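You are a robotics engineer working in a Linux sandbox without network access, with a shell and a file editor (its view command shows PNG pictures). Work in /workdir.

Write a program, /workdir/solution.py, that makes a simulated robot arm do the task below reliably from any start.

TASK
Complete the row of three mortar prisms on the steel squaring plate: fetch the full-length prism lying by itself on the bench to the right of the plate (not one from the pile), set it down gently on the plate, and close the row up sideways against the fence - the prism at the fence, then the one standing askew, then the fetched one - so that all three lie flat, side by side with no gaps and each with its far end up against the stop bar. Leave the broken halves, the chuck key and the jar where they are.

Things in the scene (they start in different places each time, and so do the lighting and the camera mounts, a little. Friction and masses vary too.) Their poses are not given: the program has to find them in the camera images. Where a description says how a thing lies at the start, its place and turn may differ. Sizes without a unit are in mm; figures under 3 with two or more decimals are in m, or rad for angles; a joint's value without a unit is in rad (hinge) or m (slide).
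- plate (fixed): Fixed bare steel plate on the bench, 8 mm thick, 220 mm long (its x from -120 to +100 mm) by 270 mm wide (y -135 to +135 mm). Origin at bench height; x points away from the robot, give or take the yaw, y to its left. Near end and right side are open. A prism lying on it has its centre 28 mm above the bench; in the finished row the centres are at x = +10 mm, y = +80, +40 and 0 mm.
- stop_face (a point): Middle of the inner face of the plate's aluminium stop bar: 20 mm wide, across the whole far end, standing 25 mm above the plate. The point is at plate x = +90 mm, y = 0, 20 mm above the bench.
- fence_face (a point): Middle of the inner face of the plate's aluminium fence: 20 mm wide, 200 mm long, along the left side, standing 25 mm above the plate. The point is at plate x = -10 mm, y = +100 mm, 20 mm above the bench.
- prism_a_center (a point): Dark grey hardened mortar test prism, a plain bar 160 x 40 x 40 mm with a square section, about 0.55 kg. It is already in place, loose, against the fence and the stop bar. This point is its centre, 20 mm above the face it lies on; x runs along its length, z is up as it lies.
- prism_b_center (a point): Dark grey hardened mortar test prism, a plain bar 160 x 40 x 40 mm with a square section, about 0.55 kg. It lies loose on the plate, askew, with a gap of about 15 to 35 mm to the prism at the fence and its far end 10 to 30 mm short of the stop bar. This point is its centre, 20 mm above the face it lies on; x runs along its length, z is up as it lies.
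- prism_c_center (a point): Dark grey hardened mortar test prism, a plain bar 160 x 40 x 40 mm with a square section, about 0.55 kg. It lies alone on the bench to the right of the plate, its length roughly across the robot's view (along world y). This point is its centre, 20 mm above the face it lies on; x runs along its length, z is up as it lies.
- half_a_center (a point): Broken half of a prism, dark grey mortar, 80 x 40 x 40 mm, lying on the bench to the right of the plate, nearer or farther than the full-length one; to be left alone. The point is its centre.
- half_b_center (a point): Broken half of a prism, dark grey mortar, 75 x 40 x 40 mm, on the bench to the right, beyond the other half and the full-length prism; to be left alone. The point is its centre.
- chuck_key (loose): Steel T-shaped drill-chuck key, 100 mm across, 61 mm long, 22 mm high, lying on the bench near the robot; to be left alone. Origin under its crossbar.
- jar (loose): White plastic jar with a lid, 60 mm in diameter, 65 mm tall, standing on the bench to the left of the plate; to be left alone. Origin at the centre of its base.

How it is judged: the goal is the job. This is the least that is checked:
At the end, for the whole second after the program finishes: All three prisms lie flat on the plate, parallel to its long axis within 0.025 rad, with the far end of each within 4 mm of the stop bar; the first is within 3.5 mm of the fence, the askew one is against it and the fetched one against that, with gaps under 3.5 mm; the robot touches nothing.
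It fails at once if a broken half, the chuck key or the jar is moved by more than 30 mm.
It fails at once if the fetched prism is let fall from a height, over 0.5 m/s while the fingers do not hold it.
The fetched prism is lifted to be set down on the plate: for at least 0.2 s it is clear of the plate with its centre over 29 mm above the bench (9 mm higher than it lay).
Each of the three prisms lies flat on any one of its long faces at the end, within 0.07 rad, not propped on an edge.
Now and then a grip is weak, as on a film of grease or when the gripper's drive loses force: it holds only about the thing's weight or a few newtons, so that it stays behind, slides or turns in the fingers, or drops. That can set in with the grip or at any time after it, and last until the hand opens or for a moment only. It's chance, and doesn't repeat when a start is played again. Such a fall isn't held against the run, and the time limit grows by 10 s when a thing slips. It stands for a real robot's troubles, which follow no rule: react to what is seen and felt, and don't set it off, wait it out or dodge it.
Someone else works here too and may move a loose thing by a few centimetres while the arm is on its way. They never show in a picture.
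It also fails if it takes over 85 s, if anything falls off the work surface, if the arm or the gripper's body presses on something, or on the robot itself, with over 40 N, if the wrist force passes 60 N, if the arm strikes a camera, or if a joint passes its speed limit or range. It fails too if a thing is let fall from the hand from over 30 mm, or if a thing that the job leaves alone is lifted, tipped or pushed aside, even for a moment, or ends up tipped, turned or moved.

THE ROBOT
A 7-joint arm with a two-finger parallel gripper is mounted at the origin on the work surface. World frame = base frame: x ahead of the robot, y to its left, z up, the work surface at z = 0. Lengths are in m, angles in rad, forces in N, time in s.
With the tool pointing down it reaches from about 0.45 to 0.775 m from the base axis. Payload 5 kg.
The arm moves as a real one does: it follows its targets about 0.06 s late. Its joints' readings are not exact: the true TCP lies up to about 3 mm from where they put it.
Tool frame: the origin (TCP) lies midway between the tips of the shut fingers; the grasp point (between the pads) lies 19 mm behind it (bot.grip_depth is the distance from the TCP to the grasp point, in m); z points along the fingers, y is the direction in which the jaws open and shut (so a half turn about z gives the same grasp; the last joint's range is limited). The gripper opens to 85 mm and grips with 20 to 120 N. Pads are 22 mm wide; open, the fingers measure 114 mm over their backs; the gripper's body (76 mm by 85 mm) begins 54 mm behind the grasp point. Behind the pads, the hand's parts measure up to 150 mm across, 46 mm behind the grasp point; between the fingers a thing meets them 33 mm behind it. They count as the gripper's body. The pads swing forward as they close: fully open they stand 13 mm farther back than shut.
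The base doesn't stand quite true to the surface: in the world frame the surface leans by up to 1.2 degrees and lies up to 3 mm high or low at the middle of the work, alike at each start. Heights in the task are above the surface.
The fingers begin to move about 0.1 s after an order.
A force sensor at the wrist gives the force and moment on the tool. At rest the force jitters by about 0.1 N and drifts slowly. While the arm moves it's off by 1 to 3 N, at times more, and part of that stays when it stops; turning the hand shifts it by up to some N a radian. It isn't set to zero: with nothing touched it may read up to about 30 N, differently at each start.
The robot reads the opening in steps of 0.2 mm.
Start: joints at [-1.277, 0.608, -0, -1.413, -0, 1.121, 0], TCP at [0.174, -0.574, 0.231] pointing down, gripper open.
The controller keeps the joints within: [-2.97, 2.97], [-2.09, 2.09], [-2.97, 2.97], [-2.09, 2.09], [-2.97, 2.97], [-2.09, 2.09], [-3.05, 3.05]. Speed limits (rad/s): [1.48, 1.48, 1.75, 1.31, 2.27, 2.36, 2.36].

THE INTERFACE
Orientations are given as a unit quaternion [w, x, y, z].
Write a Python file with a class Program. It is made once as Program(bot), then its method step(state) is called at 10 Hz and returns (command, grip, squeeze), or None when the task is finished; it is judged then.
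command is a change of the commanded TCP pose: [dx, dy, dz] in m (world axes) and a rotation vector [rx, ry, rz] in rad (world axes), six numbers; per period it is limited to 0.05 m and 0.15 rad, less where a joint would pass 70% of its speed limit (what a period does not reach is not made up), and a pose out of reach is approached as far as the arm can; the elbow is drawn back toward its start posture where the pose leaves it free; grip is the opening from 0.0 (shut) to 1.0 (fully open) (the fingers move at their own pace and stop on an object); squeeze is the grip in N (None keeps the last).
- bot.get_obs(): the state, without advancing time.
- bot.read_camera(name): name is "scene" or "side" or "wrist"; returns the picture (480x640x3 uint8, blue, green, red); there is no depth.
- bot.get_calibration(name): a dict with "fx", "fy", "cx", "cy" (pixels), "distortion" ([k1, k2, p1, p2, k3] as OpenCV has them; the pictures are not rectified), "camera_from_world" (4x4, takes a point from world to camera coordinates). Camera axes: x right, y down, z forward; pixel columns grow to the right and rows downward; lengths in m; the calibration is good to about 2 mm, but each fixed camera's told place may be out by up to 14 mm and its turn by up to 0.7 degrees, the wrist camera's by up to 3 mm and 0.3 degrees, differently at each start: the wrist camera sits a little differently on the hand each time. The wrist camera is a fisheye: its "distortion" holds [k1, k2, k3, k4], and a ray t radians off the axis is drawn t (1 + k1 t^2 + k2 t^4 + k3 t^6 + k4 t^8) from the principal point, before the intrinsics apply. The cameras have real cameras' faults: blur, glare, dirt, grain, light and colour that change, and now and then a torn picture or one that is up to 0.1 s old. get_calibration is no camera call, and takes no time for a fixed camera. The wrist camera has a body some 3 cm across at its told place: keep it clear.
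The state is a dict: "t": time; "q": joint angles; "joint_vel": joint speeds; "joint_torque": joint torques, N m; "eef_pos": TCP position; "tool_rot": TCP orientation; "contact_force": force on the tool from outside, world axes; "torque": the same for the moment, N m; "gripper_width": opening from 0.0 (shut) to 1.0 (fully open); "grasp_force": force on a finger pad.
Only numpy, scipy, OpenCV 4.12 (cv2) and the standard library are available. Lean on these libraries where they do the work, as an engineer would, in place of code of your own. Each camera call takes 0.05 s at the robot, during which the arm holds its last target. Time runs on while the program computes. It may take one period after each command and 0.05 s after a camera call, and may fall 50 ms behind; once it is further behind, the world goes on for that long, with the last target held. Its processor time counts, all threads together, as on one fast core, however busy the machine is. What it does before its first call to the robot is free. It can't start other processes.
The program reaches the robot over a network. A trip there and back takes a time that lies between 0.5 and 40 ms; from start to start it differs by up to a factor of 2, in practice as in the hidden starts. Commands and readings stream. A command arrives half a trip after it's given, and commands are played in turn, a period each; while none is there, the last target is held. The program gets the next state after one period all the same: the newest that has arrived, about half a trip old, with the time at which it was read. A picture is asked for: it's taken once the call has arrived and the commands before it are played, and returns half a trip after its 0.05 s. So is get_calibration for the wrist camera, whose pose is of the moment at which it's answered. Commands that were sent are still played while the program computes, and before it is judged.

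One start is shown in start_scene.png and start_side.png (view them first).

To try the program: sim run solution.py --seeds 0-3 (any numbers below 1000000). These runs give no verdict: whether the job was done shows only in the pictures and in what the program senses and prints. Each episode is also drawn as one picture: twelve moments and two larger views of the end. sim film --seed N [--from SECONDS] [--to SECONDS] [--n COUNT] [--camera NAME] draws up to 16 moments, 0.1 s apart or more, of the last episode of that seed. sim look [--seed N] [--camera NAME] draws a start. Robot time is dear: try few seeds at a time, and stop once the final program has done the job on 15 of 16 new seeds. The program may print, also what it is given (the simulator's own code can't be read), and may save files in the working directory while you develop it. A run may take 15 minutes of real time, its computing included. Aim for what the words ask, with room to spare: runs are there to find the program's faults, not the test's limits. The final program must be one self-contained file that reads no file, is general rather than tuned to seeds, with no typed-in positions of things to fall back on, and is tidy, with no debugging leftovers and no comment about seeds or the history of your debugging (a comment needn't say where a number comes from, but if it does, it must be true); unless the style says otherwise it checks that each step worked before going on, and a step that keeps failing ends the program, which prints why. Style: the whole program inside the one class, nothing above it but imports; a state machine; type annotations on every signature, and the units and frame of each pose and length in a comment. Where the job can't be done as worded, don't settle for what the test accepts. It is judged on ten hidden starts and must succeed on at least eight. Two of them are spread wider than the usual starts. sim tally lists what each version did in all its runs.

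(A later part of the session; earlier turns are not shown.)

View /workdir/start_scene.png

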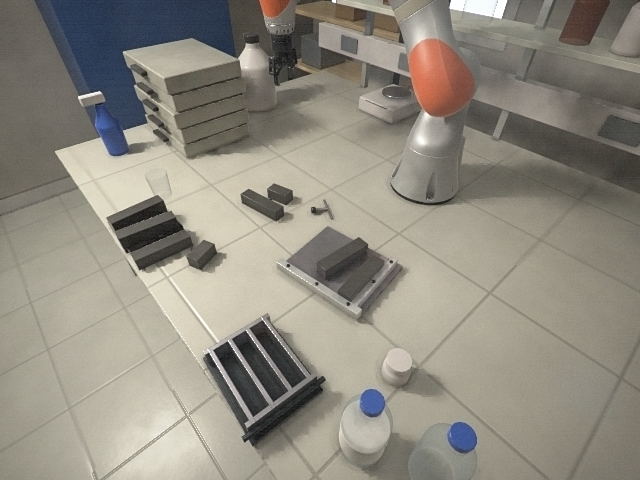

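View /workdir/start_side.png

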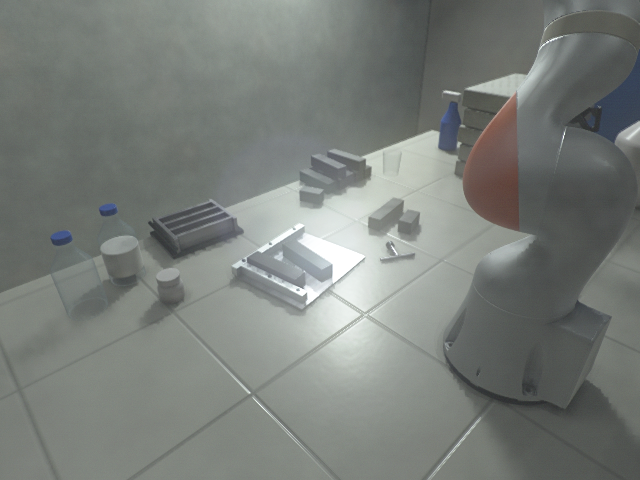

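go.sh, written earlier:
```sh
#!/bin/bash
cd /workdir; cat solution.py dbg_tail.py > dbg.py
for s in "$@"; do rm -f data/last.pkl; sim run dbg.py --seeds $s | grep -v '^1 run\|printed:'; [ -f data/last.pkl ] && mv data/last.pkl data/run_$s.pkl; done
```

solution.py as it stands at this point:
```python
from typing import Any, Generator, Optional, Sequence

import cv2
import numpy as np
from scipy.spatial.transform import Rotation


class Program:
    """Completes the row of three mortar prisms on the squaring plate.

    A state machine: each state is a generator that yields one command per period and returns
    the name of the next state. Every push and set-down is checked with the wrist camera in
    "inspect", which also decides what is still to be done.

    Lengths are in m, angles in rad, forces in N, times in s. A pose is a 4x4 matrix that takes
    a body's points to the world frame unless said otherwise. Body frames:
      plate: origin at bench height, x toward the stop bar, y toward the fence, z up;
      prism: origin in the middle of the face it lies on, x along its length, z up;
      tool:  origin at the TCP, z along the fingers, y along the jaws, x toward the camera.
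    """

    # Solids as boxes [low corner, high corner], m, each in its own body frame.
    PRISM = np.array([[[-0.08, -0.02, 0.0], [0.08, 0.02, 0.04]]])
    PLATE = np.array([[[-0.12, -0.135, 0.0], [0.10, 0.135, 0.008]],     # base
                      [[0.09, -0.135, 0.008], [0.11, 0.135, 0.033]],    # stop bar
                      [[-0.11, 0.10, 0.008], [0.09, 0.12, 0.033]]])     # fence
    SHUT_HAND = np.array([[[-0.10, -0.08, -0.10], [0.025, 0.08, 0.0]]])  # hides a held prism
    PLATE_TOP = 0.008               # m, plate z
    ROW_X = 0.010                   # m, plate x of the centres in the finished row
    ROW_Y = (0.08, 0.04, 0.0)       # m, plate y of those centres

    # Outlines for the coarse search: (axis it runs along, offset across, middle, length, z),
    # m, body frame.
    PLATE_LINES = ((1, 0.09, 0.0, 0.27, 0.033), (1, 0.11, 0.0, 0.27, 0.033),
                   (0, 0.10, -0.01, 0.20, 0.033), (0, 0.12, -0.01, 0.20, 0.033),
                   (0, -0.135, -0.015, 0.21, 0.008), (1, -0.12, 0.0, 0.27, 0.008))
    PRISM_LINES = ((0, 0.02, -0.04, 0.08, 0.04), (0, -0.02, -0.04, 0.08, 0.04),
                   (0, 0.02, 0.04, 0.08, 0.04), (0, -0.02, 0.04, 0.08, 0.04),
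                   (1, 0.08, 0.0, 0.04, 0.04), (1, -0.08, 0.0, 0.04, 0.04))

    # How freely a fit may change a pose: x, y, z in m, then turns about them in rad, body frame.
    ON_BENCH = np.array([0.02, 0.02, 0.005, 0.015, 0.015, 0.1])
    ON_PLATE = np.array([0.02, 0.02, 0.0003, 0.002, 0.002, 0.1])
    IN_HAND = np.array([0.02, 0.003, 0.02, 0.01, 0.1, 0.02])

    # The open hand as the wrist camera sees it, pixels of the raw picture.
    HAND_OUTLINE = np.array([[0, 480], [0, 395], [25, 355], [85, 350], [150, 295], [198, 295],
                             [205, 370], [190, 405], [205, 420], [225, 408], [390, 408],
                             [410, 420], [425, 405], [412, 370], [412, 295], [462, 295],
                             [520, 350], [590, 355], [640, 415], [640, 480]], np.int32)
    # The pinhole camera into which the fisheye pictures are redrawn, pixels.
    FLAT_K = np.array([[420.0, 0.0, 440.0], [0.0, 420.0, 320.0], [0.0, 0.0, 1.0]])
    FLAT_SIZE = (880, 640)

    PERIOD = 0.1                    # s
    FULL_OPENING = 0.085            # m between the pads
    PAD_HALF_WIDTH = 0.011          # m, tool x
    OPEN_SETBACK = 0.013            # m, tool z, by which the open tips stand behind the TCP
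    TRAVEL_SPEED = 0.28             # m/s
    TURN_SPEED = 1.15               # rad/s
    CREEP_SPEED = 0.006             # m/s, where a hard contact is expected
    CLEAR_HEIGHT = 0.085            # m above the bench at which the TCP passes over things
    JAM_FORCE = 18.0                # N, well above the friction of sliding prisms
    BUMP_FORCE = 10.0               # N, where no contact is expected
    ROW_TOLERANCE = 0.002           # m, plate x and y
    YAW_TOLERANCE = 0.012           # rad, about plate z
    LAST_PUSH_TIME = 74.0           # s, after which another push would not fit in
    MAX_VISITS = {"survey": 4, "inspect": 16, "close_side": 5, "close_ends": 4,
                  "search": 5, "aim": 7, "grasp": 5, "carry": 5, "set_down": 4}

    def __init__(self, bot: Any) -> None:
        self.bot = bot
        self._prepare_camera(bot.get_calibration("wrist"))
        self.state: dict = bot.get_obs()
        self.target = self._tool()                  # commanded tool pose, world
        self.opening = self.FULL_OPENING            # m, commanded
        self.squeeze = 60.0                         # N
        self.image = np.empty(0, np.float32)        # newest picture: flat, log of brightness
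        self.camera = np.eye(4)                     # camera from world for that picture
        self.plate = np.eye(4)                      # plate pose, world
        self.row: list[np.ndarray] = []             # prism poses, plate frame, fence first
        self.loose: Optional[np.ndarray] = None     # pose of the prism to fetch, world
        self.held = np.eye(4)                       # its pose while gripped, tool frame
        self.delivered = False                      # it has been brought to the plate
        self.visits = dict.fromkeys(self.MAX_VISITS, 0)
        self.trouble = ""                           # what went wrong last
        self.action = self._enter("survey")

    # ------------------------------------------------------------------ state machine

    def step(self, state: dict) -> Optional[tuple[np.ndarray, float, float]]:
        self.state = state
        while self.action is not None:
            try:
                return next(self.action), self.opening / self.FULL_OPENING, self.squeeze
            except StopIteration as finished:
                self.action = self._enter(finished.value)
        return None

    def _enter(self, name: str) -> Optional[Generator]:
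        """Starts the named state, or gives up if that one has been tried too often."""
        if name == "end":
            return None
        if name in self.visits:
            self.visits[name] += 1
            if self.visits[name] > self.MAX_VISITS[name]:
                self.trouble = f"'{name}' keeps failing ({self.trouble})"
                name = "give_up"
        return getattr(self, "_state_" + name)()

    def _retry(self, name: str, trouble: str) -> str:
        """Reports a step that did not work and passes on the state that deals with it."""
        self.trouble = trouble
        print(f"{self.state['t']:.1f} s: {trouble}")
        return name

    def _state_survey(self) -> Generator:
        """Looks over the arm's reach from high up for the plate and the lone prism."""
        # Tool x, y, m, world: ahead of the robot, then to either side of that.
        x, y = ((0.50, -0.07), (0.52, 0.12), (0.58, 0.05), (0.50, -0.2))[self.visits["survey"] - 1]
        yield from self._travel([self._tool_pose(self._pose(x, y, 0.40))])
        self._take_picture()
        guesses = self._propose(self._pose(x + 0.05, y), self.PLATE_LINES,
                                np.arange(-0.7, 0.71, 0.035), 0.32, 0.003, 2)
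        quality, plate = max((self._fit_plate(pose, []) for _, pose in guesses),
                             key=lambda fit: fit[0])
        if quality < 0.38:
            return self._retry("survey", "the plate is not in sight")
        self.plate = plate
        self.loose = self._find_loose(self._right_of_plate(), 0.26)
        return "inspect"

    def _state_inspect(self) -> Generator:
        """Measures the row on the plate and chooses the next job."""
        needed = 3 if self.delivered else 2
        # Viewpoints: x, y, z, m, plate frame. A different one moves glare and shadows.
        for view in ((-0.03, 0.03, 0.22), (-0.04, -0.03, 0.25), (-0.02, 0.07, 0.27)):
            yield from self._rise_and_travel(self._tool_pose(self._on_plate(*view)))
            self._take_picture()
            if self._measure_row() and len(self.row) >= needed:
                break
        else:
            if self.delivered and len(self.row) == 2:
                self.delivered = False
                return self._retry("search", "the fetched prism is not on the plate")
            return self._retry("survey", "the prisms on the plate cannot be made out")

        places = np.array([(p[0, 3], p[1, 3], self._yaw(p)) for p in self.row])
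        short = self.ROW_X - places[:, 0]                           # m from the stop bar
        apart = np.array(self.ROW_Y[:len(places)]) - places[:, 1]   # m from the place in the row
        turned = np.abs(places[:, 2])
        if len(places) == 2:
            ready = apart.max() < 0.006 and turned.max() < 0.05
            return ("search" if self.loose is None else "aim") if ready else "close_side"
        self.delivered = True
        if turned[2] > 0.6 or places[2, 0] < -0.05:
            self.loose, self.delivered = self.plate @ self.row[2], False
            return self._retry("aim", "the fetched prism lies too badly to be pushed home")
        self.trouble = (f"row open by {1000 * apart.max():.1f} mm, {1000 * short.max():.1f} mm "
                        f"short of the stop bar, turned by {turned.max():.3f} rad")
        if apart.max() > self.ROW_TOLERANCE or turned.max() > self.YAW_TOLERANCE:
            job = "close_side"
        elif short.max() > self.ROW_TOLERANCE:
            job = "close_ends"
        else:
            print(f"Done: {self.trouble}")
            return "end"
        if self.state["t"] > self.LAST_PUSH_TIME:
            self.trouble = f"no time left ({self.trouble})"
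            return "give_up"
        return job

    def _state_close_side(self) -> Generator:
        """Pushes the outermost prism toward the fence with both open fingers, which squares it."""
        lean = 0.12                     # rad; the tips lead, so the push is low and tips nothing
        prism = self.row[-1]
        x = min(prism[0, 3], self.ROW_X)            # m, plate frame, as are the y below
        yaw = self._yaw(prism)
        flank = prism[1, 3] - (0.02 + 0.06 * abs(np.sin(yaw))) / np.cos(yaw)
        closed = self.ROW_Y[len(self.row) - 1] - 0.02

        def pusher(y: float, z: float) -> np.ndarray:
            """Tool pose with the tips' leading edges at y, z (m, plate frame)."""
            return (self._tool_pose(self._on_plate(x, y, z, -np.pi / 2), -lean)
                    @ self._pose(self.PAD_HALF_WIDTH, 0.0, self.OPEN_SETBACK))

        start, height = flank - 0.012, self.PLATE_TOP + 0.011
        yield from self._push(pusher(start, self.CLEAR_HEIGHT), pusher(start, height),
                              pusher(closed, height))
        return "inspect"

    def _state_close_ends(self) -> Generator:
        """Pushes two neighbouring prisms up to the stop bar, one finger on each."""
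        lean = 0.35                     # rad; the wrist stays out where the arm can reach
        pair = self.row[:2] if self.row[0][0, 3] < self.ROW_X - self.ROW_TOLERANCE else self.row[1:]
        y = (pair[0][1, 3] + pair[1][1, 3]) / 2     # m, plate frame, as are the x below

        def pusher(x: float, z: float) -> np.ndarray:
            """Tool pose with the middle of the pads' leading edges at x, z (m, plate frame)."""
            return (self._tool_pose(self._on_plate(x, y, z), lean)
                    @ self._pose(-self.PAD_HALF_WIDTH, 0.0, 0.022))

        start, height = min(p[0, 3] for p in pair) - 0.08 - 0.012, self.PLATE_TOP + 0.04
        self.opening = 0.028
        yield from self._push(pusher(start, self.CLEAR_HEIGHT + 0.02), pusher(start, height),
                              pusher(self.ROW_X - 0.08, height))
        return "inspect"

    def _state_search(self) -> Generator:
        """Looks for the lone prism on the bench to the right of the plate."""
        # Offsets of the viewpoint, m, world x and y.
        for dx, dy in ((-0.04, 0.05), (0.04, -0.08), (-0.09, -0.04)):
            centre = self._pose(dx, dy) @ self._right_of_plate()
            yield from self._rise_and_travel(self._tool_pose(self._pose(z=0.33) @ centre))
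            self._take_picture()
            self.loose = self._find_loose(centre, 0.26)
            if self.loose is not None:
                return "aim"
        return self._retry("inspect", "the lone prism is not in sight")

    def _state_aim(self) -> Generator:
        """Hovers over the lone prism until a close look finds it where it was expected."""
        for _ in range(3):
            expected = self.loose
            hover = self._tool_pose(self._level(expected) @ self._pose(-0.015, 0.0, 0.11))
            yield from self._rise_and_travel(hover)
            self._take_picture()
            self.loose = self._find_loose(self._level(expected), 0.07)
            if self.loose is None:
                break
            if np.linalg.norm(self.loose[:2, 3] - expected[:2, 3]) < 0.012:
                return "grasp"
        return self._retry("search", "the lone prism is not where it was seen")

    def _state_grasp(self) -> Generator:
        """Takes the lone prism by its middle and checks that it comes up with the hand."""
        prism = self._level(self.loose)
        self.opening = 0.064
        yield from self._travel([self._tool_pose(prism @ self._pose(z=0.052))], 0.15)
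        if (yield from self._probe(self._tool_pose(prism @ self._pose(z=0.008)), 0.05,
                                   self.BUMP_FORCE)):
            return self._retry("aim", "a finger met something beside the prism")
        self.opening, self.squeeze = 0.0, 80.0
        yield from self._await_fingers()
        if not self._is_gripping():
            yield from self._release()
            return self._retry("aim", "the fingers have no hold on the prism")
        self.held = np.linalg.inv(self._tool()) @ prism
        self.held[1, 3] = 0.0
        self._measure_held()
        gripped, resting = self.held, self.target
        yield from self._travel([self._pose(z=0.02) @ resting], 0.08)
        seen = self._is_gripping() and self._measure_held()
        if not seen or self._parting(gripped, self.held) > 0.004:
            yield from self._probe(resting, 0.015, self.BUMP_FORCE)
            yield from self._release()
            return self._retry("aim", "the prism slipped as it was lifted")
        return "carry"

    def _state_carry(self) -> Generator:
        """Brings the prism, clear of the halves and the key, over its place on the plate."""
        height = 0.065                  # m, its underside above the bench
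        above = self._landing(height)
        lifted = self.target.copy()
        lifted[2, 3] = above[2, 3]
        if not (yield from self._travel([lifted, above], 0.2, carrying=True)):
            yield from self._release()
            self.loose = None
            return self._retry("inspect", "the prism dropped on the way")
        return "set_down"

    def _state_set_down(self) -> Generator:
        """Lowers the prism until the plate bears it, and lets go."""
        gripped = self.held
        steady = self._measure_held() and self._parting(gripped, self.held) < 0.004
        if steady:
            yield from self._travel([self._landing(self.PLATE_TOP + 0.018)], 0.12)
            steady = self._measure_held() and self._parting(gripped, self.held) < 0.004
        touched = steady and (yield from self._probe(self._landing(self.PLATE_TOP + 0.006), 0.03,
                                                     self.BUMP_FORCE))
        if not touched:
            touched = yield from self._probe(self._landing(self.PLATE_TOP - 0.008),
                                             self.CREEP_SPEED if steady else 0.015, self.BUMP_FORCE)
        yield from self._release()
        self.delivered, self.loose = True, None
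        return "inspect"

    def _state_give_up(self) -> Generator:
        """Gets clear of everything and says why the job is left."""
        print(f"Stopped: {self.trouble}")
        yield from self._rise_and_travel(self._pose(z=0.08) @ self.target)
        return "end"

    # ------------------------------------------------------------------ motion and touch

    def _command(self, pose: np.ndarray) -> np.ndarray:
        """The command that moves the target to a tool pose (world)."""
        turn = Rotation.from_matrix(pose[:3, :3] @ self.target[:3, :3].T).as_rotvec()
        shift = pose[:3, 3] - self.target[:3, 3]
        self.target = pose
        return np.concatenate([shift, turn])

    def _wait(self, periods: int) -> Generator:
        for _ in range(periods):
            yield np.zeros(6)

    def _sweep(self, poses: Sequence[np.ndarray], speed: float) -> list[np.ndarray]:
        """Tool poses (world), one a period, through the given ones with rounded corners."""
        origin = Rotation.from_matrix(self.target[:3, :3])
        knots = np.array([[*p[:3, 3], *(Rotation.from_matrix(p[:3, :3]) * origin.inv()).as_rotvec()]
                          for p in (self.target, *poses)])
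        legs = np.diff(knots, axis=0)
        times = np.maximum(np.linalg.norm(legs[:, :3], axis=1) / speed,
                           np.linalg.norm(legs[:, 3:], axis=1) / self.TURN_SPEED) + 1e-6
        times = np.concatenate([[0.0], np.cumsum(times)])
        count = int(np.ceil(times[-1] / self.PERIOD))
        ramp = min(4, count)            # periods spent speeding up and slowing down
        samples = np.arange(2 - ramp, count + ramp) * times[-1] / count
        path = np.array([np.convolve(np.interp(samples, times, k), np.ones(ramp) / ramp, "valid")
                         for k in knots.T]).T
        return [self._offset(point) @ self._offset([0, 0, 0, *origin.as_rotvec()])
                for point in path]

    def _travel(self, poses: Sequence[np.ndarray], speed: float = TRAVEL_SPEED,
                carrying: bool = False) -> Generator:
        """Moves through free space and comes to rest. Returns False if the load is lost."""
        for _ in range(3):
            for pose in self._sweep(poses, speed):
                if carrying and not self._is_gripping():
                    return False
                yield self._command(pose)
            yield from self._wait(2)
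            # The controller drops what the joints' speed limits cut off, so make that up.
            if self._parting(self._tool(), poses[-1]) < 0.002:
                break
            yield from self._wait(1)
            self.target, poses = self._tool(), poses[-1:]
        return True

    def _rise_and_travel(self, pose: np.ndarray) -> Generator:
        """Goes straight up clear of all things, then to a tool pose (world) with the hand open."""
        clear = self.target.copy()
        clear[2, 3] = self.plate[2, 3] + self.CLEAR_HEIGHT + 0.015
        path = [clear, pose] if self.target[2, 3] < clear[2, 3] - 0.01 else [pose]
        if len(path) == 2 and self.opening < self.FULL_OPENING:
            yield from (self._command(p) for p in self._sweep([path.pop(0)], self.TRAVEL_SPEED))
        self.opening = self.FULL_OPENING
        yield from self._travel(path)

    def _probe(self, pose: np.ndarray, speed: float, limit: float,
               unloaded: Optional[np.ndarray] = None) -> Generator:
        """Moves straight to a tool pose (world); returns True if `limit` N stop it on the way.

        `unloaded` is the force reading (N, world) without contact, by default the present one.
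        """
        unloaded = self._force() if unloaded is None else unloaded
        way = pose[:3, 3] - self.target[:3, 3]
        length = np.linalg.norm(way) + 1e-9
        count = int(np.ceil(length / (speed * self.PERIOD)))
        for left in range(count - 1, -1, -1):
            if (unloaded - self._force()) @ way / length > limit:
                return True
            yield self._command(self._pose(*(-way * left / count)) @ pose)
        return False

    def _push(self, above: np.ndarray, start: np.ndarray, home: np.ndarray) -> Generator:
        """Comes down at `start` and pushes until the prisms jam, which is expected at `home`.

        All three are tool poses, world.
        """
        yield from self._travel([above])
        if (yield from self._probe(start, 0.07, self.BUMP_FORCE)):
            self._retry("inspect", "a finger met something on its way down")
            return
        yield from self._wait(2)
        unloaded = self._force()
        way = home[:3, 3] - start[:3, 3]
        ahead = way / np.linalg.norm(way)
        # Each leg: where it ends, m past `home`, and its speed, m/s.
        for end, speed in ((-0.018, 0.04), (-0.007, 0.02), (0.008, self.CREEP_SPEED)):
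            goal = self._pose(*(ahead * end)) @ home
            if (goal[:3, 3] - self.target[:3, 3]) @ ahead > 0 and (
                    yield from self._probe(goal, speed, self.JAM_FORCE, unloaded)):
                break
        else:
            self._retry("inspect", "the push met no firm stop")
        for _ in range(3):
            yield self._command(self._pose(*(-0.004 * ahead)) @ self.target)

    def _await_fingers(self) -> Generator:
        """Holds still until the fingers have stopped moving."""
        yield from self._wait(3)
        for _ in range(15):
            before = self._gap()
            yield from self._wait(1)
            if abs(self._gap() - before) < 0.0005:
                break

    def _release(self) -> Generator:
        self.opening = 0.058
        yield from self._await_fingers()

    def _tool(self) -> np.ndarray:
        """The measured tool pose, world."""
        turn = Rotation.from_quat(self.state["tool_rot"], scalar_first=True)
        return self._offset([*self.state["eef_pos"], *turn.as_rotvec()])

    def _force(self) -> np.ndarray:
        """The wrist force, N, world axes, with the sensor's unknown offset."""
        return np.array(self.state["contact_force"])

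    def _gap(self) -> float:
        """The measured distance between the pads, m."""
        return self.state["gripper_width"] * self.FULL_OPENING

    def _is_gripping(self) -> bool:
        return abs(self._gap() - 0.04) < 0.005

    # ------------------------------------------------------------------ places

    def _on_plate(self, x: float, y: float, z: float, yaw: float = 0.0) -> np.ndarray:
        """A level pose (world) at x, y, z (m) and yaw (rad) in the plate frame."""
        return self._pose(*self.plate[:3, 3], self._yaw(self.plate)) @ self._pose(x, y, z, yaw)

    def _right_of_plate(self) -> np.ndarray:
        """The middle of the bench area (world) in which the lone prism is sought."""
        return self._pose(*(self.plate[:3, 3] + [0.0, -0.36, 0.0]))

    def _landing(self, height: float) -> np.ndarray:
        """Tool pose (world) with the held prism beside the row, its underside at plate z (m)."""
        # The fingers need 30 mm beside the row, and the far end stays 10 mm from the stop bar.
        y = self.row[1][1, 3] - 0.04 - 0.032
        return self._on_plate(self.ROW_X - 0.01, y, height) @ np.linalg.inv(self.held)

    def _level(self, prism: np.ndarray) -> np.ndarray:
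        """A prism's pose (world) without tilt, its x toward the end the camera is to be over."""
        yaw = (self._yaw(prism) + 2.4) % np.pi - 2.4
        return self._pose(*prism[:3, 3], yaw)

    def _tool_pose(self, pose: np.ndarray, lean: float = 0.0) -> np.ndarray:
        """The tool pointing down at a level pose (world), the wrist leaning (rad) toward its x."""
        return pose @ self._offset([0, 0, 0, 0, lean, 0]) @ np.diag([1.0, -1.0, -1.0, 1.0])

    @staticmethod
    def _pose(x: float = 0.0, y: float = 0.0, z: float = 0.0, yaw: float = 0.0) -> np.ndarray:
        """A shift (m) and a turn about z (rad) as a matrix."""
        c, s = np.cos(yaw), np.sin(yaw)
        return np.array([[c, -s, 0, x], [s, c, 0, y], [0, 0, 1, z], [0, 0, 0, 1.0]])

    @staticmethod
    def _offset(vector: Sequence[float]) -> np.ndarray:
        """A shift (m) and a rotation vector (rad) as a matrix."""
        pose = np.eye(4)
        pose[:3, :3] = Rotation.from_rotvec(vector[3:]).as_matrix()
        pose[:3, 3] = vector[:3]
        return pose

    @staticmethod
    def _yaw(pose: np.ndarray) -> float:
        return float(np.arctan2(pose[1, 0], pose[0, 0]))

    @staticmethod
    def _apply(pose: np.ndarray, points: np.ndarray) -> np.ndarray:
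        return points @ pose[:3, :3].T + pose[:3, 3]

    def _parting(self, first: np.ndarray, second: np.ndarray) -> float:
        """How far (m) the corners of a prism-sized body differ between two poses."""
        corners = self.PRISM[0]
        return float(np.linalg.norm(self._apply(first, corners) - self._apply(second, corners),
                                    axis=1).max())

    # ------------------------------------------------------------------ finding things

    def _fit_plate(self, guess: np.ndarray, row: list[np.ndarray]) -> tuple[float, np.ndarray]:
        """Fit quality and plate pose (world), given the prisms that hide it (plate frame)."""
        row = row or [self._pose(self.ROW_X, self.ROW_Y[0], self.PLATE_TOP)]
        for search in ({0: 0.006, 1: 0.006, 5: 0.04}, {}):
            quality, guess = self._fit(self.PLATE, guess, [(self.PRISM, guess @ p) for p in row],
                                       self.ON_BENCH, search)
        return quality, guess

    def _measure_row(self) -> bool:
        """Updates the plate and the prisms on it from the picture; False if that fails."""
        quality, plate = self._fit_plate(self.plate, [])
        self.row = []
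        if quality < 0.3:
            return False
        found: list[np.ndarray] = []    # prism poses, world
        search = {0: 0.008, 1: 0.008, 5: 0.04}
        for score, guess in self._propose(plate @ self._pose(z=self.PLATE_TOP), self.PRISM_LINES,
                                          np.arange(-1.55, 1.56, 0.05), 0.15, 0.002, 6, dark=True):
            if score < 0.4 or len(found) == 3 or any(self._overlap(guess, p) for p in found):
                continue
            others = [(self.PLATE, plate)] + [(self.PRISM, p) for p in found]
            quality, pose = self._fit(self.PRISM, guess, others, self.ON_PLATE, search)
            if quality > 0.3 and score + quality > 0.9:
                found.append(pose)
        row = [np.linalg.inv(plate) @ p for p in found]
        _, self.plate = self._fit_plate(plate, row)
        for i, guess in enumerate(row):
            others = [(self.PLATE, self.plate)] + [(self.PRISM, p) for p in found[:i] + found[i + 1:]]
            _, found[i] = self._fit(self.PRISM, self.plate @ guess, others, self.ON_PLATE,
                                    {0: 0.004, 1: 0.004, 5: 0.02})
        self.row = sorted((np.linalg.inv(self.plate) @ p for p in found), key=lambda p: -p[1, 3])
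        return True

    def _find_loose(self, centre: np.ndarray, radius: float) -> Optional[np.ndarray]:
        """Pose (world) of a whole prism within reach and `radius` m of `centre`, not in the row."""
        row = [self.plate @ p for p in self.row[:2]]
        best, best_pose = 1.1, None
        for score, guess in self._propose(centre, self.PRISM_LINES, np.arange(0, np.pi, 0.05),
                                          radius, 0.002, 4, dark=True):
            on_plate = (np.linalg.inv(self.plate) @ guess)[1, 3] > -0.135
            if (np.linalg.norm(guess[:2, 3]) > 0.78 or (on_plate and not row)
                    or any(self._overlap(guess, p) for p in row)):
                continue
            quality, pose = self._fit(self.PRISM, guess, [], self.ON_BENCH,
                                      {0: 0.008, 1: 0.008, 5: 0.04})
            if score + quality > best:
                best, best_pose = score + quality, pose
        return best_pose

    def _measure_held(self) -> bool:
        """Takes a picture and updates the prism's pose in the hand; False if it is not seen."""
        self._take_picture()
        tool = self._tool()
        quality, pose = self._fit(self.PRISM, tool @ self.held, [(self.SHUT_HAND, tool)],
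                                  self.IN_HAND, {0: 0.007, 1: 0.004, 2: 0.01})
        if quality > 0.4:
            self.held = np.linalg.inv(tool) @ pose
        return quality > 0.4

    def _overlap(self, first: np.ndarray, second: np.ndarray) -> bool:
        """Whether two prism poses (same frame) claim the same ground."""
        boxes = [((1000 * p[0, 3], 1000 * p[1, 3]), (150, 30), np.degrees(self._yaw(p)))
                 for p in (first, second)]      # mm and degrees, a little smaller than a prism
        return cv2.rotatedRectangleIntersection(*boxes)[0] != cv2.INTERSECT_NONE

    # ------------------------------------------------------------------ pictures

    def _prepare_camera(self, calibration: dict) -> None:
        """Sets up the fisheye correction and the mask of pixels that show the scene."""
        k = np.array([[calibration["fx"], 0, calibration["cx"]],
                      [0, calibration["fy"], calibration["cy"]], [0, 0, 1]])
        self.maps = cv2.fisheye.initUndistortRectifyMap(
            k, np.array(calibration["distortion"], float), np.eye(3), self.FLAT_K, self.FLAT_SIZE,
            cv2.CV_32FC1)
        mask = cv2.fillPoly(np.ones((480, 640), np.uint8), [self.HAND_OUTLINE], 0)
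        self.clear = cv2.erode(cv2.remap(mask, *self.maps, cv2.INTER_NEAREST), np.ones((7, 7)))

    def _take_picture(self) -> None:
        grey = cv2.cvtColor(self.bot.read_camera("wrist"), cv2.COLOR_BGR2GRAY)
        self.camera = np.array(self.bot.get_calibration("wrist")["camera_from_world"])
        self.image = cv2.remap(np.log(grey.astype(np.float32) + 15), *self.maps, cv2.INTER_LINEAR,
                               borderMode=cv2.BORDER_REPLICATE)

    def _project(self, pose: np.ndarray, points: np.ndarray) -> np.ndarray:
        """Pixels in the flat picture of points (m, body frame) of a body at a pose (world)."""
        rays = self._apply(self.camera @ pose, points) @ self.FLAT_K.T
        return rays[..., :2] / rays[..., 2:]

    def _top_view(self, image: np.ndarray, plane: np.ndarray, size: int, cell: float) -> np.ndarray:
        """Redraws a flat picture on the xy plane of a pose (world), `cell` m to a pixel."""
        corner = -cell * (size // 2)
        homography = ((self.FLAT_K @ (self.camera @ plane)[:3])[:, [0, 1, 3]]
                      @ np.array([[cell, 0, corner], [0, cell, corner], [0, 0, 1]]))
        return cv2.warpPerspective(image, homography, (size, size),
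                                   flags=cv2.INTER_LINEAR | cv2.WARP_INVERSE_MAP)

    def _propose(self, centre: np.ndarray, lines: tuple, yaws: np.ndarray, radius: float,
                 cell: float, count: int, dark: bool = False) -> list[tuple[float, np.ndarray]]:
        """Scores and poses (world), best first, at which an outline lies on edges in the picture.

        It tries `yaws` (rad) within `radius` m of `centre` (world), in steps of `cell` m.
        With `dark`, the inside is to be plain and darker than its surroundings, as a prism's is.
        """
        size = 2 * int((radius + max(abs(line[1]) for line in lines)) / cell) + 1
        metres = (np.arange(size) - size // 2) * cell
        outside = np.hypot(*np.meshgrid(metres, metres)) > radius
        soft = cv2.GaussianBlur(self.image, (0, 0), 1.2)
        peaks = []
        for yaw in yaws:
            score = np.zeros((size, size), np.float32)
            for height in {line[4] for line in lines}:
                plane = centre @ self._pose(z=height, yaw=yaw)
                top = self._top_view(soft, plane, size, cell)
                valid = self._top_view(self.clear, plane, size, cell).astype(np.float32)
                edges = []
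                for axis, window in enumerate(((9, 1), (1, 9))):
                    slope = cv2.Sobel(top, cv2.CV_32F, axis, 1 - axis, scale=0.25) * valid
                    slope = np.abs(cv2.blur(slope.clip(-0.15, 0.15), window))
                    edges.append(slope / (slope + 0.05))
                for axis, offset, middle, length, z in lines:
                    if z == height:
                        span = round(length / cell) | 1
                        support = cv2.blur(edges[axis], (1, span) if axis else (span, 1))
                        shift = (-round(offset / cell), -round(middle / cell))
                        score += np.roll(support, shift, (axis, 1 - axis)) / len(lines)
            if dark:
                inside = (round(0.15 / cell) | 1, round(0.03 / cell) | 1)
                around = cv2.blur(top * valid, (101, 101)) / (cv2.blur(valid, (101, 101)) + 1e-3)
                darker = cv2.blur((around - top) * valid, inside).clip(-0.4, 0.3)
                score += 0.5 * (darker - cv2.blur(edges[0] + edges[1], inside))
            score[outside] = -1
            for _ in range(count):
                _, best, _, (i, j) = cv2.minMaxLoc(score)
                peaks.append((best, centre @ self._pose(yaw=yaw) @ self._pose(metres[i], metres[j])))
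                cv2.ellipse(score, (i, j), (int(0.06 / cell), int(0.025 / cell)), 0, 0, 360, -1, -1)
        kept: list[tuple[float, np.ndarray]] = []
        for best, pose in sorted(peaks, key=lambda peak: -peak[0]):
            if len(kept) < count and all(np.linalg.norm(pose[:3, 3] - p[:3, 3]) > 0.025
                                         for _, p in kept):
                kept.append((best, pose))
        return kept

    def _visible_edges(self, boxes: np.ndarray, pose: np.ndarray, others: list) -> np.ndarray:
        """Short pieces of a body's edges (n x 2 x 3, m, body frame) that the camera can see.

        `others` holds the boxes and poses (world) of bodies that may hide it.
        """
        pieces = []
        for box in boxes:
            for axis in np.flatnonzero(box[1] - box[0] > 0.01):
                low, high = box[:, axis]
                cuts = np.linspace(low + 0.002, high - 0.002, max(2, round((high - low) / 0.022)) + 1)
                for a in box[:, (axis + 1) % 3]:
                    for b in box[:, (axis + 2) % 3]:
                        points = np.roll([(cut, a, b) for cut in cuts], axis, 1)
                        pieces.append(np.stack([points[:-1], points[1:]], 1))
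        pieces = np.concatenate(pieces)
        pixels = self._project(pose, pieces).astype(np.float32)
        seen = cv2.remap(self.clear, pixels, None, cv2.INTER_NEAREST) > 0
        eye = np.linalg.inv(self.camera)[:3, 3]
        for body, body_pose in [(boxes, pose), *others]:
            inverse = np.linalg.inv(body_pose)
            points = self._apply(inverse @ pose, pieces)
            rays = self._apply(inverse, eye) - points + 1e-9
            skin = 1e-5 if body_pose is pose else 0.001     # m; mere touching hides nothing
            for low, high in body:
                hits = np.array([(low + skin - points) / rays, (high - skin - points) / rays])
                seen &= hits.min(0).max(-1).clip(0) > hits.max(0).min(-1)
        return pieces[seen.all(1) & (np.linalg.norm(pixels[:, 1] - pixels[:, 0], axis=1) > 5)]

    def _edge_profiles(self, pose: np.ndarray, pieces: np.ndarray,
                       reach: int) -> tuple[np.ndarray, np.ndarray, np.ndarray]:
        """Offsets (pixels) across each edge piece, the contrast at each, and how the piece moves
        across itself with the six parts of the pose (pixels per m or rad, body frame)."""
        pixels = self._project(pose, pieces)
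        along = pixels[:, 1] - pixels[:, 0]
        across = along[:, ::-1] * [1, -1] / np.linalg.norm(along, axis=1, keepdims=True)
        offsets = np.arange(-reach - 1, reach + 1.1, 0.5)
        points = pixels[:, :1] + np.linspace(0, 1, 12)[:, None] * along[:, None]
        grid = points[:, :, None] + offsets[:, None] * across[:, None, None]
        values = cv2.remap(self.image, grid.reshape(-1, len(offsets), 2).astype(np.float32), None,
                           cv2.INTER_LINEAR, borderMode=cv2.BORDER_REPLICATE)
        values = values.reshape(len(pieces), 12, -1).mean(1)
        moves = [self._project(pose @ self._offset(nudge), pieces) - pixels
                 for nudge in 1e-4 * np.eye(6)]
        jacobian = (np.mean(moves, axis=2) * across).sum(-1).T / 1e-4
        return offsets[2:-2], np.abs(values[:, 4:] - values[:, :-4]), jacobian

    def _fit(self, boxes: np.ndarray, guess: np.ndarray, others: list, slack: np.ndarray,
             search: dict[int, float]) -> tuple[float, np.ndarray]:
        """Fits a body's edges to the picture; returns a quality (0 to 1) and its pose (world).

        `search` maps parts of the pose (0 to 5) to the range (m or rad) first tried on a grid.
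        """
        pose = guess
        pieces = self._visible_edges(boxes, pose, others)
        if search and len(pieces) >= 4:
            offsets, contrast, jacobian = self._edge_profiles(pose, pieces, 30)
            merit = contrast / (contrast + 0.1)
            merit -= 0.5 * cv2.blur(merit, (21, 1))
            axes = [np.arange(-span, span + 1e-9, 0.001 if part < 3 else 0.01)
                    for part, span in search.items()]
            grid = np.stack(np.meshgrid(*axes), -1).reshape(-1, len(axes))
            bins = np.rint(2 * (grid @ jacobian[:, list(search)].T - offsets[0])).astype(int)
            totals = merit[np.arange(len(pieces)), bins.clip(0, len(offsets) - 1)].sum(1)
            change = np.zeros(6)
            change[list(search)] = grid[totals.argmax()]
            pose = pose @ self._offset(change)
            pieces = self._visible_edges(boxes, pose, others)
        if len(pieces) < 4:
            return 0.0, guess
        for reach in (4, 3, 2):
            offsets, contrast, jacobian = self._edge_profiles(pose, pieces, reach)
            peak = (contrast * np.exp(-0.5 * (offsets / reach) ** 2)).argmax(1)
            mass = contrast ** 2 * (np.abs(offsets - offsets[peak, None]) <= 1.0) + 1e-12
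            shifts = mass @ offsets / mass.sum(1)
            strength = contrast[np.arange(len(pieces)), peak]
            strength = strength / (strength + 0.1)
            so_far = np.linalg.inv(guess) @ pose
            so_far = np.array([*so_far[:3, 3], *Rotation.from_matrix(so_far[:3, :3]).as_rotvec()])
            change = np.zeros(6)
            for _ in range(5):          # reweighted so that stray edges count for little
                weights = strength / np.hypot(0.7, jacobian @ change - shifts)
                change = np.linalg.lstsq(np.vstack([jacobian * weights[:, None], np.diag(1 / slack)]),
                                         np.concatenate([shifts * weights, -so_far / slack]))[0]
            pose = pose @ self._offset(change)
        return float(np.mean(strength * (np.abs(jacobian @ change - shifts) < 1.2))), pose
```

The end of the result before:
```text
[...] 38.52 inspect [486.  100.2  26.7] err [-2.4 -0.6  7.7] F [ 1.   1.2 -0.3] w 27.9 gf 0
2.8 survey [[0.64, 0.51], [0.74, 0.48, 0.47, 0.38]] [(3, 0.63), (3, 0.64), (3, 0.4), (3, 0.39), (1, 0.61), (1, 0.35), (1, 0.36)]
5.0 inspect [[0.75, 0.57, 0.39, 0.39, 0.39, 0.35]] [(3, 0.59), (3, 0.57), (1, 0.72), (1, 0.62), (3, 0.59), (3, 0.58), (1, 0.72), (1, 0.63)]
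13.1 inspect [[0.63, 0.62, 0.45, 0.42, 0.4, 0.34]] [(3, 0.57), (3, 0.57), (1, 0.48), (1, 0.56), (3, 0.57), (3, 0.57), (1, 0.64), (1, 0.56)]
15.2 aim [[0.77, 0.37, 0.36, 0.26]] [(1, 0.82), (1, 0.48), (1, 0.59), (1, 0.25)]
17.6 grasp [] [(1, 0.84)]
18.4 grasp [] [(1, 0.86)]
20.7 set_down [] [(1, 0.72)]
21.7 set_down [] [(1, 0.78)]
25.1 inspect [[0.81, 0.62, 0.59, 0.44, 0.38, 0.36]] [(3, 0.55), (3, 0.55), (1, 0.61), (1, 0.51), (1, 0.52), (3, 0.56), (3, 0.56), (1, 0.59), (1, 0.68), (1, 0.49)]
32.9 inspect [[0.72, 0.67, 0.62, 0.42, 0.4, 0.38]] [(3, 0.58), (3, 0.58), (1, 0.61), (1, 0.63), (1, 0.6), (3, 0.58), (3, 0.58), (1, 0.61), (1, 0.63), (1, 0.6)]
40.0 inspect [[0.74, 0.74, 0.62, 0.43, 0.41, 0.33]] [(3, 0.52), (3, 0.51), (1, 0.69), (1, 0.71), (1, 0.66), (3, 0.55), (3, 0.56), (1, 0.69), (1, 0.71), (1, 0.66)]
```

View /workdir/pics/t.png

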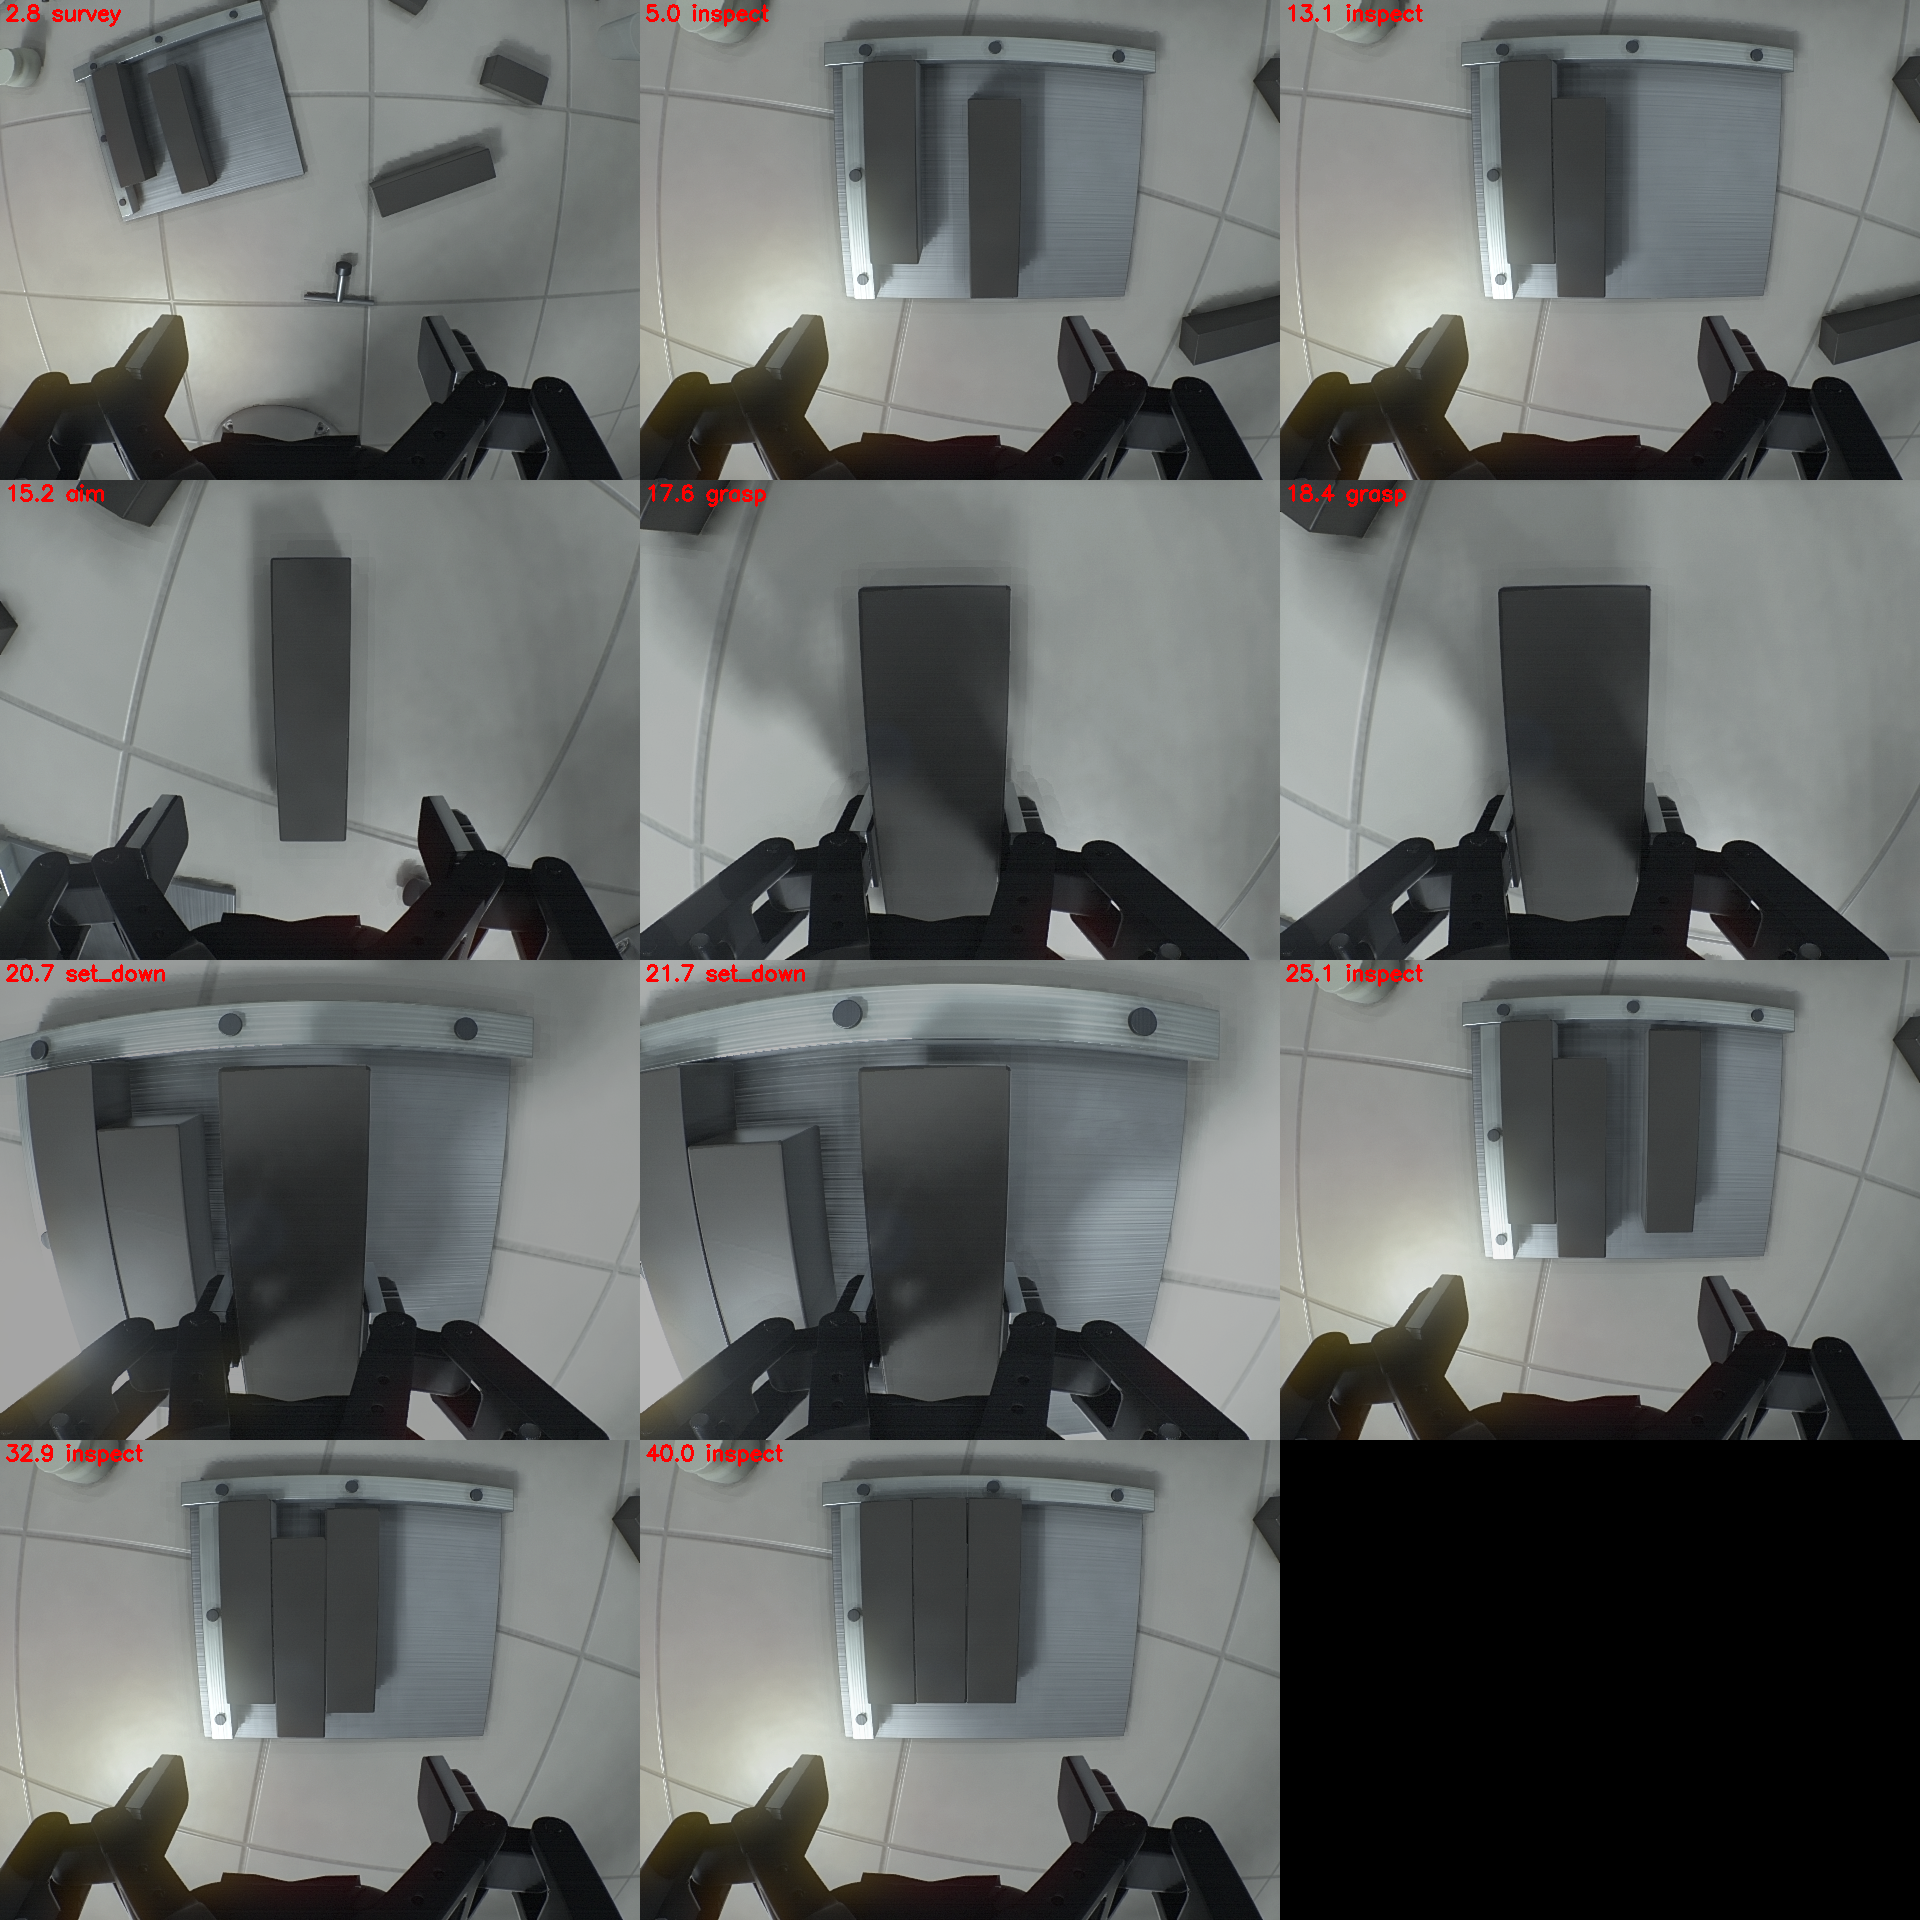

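```bash
cd /workdir; python3 - <<'E'
s=open('solution.py').read()
s=s.replace("""self._on_plate(x, y, z, -np.pi / 2), -lean)
                    @ self._pose(self.PAD_HALF_WIDTH, 0.0, self.OPEN_SETBACK))""","""self._on_plate(x, y, z, np.pi / 2), -lean)
                    @ self._pose(-self.PAD_HALF_WIDTH, 0.0, self.OPEN_SETBACK))""")
s=s.replace("((-0.018, 0.04), (-0.007, 0.02), (0.008, self.CREEP_SPEED))","((-0.022, 0.04), (-0.009, 0.015), (0.008, 0.007))")
s=s.replace("CREEP_SPEED = 0.006 ","CREEP_SPEED = 0.004 ")
s=s.replace("self.CREEP_SPEED if steady else 0.015, self.BUMP_FORCE)","self.CREEP_SPEED, 5.0)")
s=s.replace("self._probe(resting, 0.015, self.BUMP_FORCE)","self._probe(resting, 0.008, 5.0)")
s=s.replace("""        yield from self._travel([above])
""","""        yield from self._travel([above])
        self._take_picture()
""")
open('solution.py','w').write(s)
s=open('dbg_tail.py').read()
s=s.replace("    def _enter(","""    def _push(s,above,start,home,*a):
        s.home=(home,(home[:3,3]-start[:3,3])/np.linalg.norm(home[:3,3]-start[:3,3])); r=yield from super()._push(above,start,home,*a); s.home=None; return r
    def _probe(s,pose,*a):
        r=yield from super()._probe(pose,*a)
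        if r:
            h=getattr(s,'home',None)
            print('   jam at %.1f'%((s.state['eef_pos']-h[0][:3,3])@h[1]*1e3) if h else '   touch, %.1f to go'%(np.linalg.norm(s.state['eef_pos']-pose[:3,3])*1e3),end=' ')
        return r
    def _enter(""")
open('dbg_tail.py','w').write(s)
E
grep -n "np.pi / 2), -lean" solution.py; ./go.sh 3 0 7 4
```

```text
184:            return (self._tool_pose(self._on_plate(x, y, z, np.pi / 2), -lean)
seed 3: ran (67.13 s, 1.86 s of it while the program computed)
  peaks (forces smoothed over 0.04 s; joint_speed as a share of its limit): {'wrist_N': 24.11, 'joint_speed': 0.57}; upsets: ['prism_c was moved 25 mm at 6.5 s']
    [0.0 survey] [2.8 inspect]    row 8.2 80.0 0.001 | -15.1 -89.1 0.111  plate [ 0.4991  0.1415 -0.0024] 0.046
    [5.1 close_side]    jam at 0.8 [14.7 inspect]    row 8.0 80.0 0.005 | -12.9 41.5 -0.003  plate [ 0.4992  0.1403 -0.0018] 0.045
    [17.0 aim] [19.6 grasp]    held True 0.84 [-0.0001  0.0002  0.0082] pitch -0.010 gap 38.9 gf 81
       held True 0.85 [0.     0.0001 0.0083] pitch -0.013 gap 38.9 gf 81
    [22.9 carry] [25.3 set_down]    held True 0.75 [ 0.0049 -0.0001  0.0066] pitch 0.009 gap 38.9 gf 81
       touch, 8.2 to go [40.6 inspect]    row 8.0 80.1 0.004 | -13.1 41.7 -0.003 | -4.0 -30.7 0.004  plate [ 0.4989  0.1407 -0.0017] 0.046
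    [42.3 close_side]    jam at 1.5 [49.4 inspect]    row 8.0 79.9 0.006 | -12.2 41.5 -0.004 | -4.4 1.5 -0.008  plate [ 0.499   0.1403 -0.0012] 0.045
    [51.7 close_ends]    jam at -0.6 [57.5 inspect]    row 7.7 80.2 0.010 | 8.4 41.5 -0.003 | 8.3 1.4 -0.008  plate [ 0.4989  0.1409 -0.002 ] 0.046
    [59.0 close_ends]    jam at -0.5 [63.9 inspect]    row 8.6 80.2 0.011 | 8.4 41.5 -0.003 | 8.3 1.3 -0.006  plate [ 0.4989  0.141  -0.0022] 0.046
    Done: row open by -0.2 mm, 1.7 mm short of the stop bar, turned by 0.011 rad
    [65.5 end] 
seed 3 drawn, picture: /workdir/pics/film_12_3.png
seed 0: ran (46.46 s, 1.88 s of it while the program computed)
  peaks (forces smoothed over 0.04 s; joint_speed as a share of its limit): {'wrist_N': 26.68, 'joint_speed': 0.52}
    [0.0 survey] 2.8 s: the plate is not in sight
    [2.8 survey] [4.4 inspect]    row 8.9 79.2 -0.000 | -10.0 22.8 -0.114  plate [ 0.5642  0.084  -0.0041] -0.238
    [6.3 close_side]    jam at 0.4 [13.1 inspect]    row 8.9 79.2 0.007 | -12.7 38.8 0.000  plate [ 0.5641  0.0831 -0.0039] -0.239
    [15.4 aim] [17.6 grasp]    held True 0.84 [-0.0002  0.0011  0.0079] pitch -0.004 gap 38.9 gf 81
       held True 0.84 [-0.0001  0.0012  0.0081] pitch -0.006 gap 38.9 gf 81
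    [20.9 carry] [23.1 set_down]    held True 0.78 [-0.      0.001   0.0081] pitch -0.008 gap 38.9 gf 81
       held True 0.81 [0.0001 0.0009 0.0084] pitch -0.013 gap 38.9 gf 81
       touch, 8.4 to go [26.6 inspect]    row 8.9 79.0 0.008 | -13.2 39.5 0.014 | 1.5 -33.9 0.009  plate [ 0.5641  0.0838 -0.0042] -0.239
    [28.1 close_side]    jam at 0.6 [35.2 inspect]    row 8.9 79.0 0.006 | -12.8 38.5 -0.002 | 1.1 -1.7 -0.004  plate [ 0.5643  0.0831 -0.0041] -0.239
    [37.5 close_ends]    jam at -0.5 [43.3 inspect]    row 9.2 79.2 0.010 | 9.6 38.2 -0.002 | 9.6 -1.9 -0.002  plate [ 0.5641  0.0836 -0.0042] -0.238
    Done: row open by 1.9 mm, 0.8 mm short of the stop bar, turned by 0.010 rad
    [44.8 end] 
seed 0 drawn, picture: /workdir/pics/film_13_0.png
seed 7: ran (55.67 s, 1.57 s of it while the program computed)
  peaks (forces smoothed over 0.04 s; joint_speed as a share of its limit): {'wrist_N': 24.6, 'joint_speed': 0.52}
    [0.0 survey] [2.8 inspect]    row 8.3 79.7 0.003 | -21.8 -12.7 0.331  plate [ 0.5564  0.0645 -0.0022] -0.132
    [4.8 close_side]    jam at 0.2 [12.9 inspect]    row 8.3 79.9 0.004 | -13.3 41.3 -0.002  plate [ 0.5565  0.0634 -0.0026] -0.131
    [15.2 aim] [17.2 grasp]    held True 0.81 [-0.0002 -0.0008  0.0083] pitch -0.004 gap 38.9 gf 80
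       held True 0.83 [-0.0001 -0.0007  0.0084] pitch -0.005 gap 38.9 gf 81
    [20.5 carry] [22.6 set_down]    held True 0.75 [ 0.0049 -0.0008  0.0162] pitch -0.018 gap 38.4 gf 85
       touch, 6.7 to go [35.9 inspect]    row 8.3 79.6 0.006 | -13.4 40.8 -0.001 | -3.0 -31.9 0.002  plate [ 0.5562  0.0642 -0.0027] -0.131
    [37.4 close_side]    jam at 0.5 [44.5 inspect]    row 8.4 79.7 0.006 | -13.6 40.8 -0.003 | -3.1 0.8 -0.007  plate [ 0.5564  0.0637 -0.0025] -0.131
    [46.8 close_ends]    jam at -1.1 [52.5 inspect]    row 8.0 80.0 0.002 | 8.9 39.6 0.000 | 8.7 1.4 -0.006  plate [ 0.5565  0.0638 -0.0022] -0.131
    Done: row open by 0.4 mm, 2.0 mm short of the stop bar, turned by 0.006 rad
    [54.0 end] 
seed 7 drawn, picture: /workdir/pics/film_14_7.png
seed 4: ran (46.01 s, 1.71 s of it while the program computed)
  peaks (forces smoothed over 0.04 s; joint_speed as a share of its limit): {'wrist_N': 23.72, 'joint_speed': 0.51}
    [0.0 survey] [2.8 inspect]    row 8.6 79.8 0.002 | -3.2 16.8 -0.002  plate [ 0.5503  0.1441 -0.0069] -0.204
    [5.3 close_side]    jam at 0.2 [12.0 inspect]    row 8.6 80.2 0.008 | -3.4 40.7 0.006  plate [ 0.5505  0.1431 -0.0072] -0.205
    [14.3 aim] [16.9 grasp]    held True 0.83 [0.0004 0.0002 0.0079] pitch -0.009 gap 39.0 gf 80
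       held True 0.85 [0.0005 0.0001 0.008 ] pitch -0.012 gap 39.0 gf 81
    [20.2 carry] [23.2 set_down]    held True 0.8 [0.0005 0.0003 0.0084] pitch -0.014 gap 39.0 gf 81
       held True 0.84 [0.0004 0.0001 0.0078] pitch -0.011 gap 39.0 gf 81
       touch, 8.0 to go [26.8 inspect]    row 8.5 80.3 0.008 | -3.6 40.8 0.009 | 1.5 -31.4 0.005  plate [ 0.5504  0.1436 -0.0071] -0.205
    [28.5 close_side]    jam at 0.7 [35.5 inspect]    row 8.5 80.1 0.007 | -3.3 39.4 -0.000 | 1.6 0.7 0.002  plate [ 0.5505  0.143  -0.0069] -0.206
    [37.8 close_ends]    jam at -3.1 [42.9 inspect]    row 9.3 80.3 -0.000 | 9.9 38.7 0.001 | 9.9 -0.4 -0.001  plate [ 0.55    0.1439 -0.0078] -0.201
    Done: row open by 1.3 mm, 0.7 mm short of the stop bar, turned by 0.001 rad
    [44.4 end] 
seed 4 drawn, picture: /workdir/pics/film_15_4.png
```

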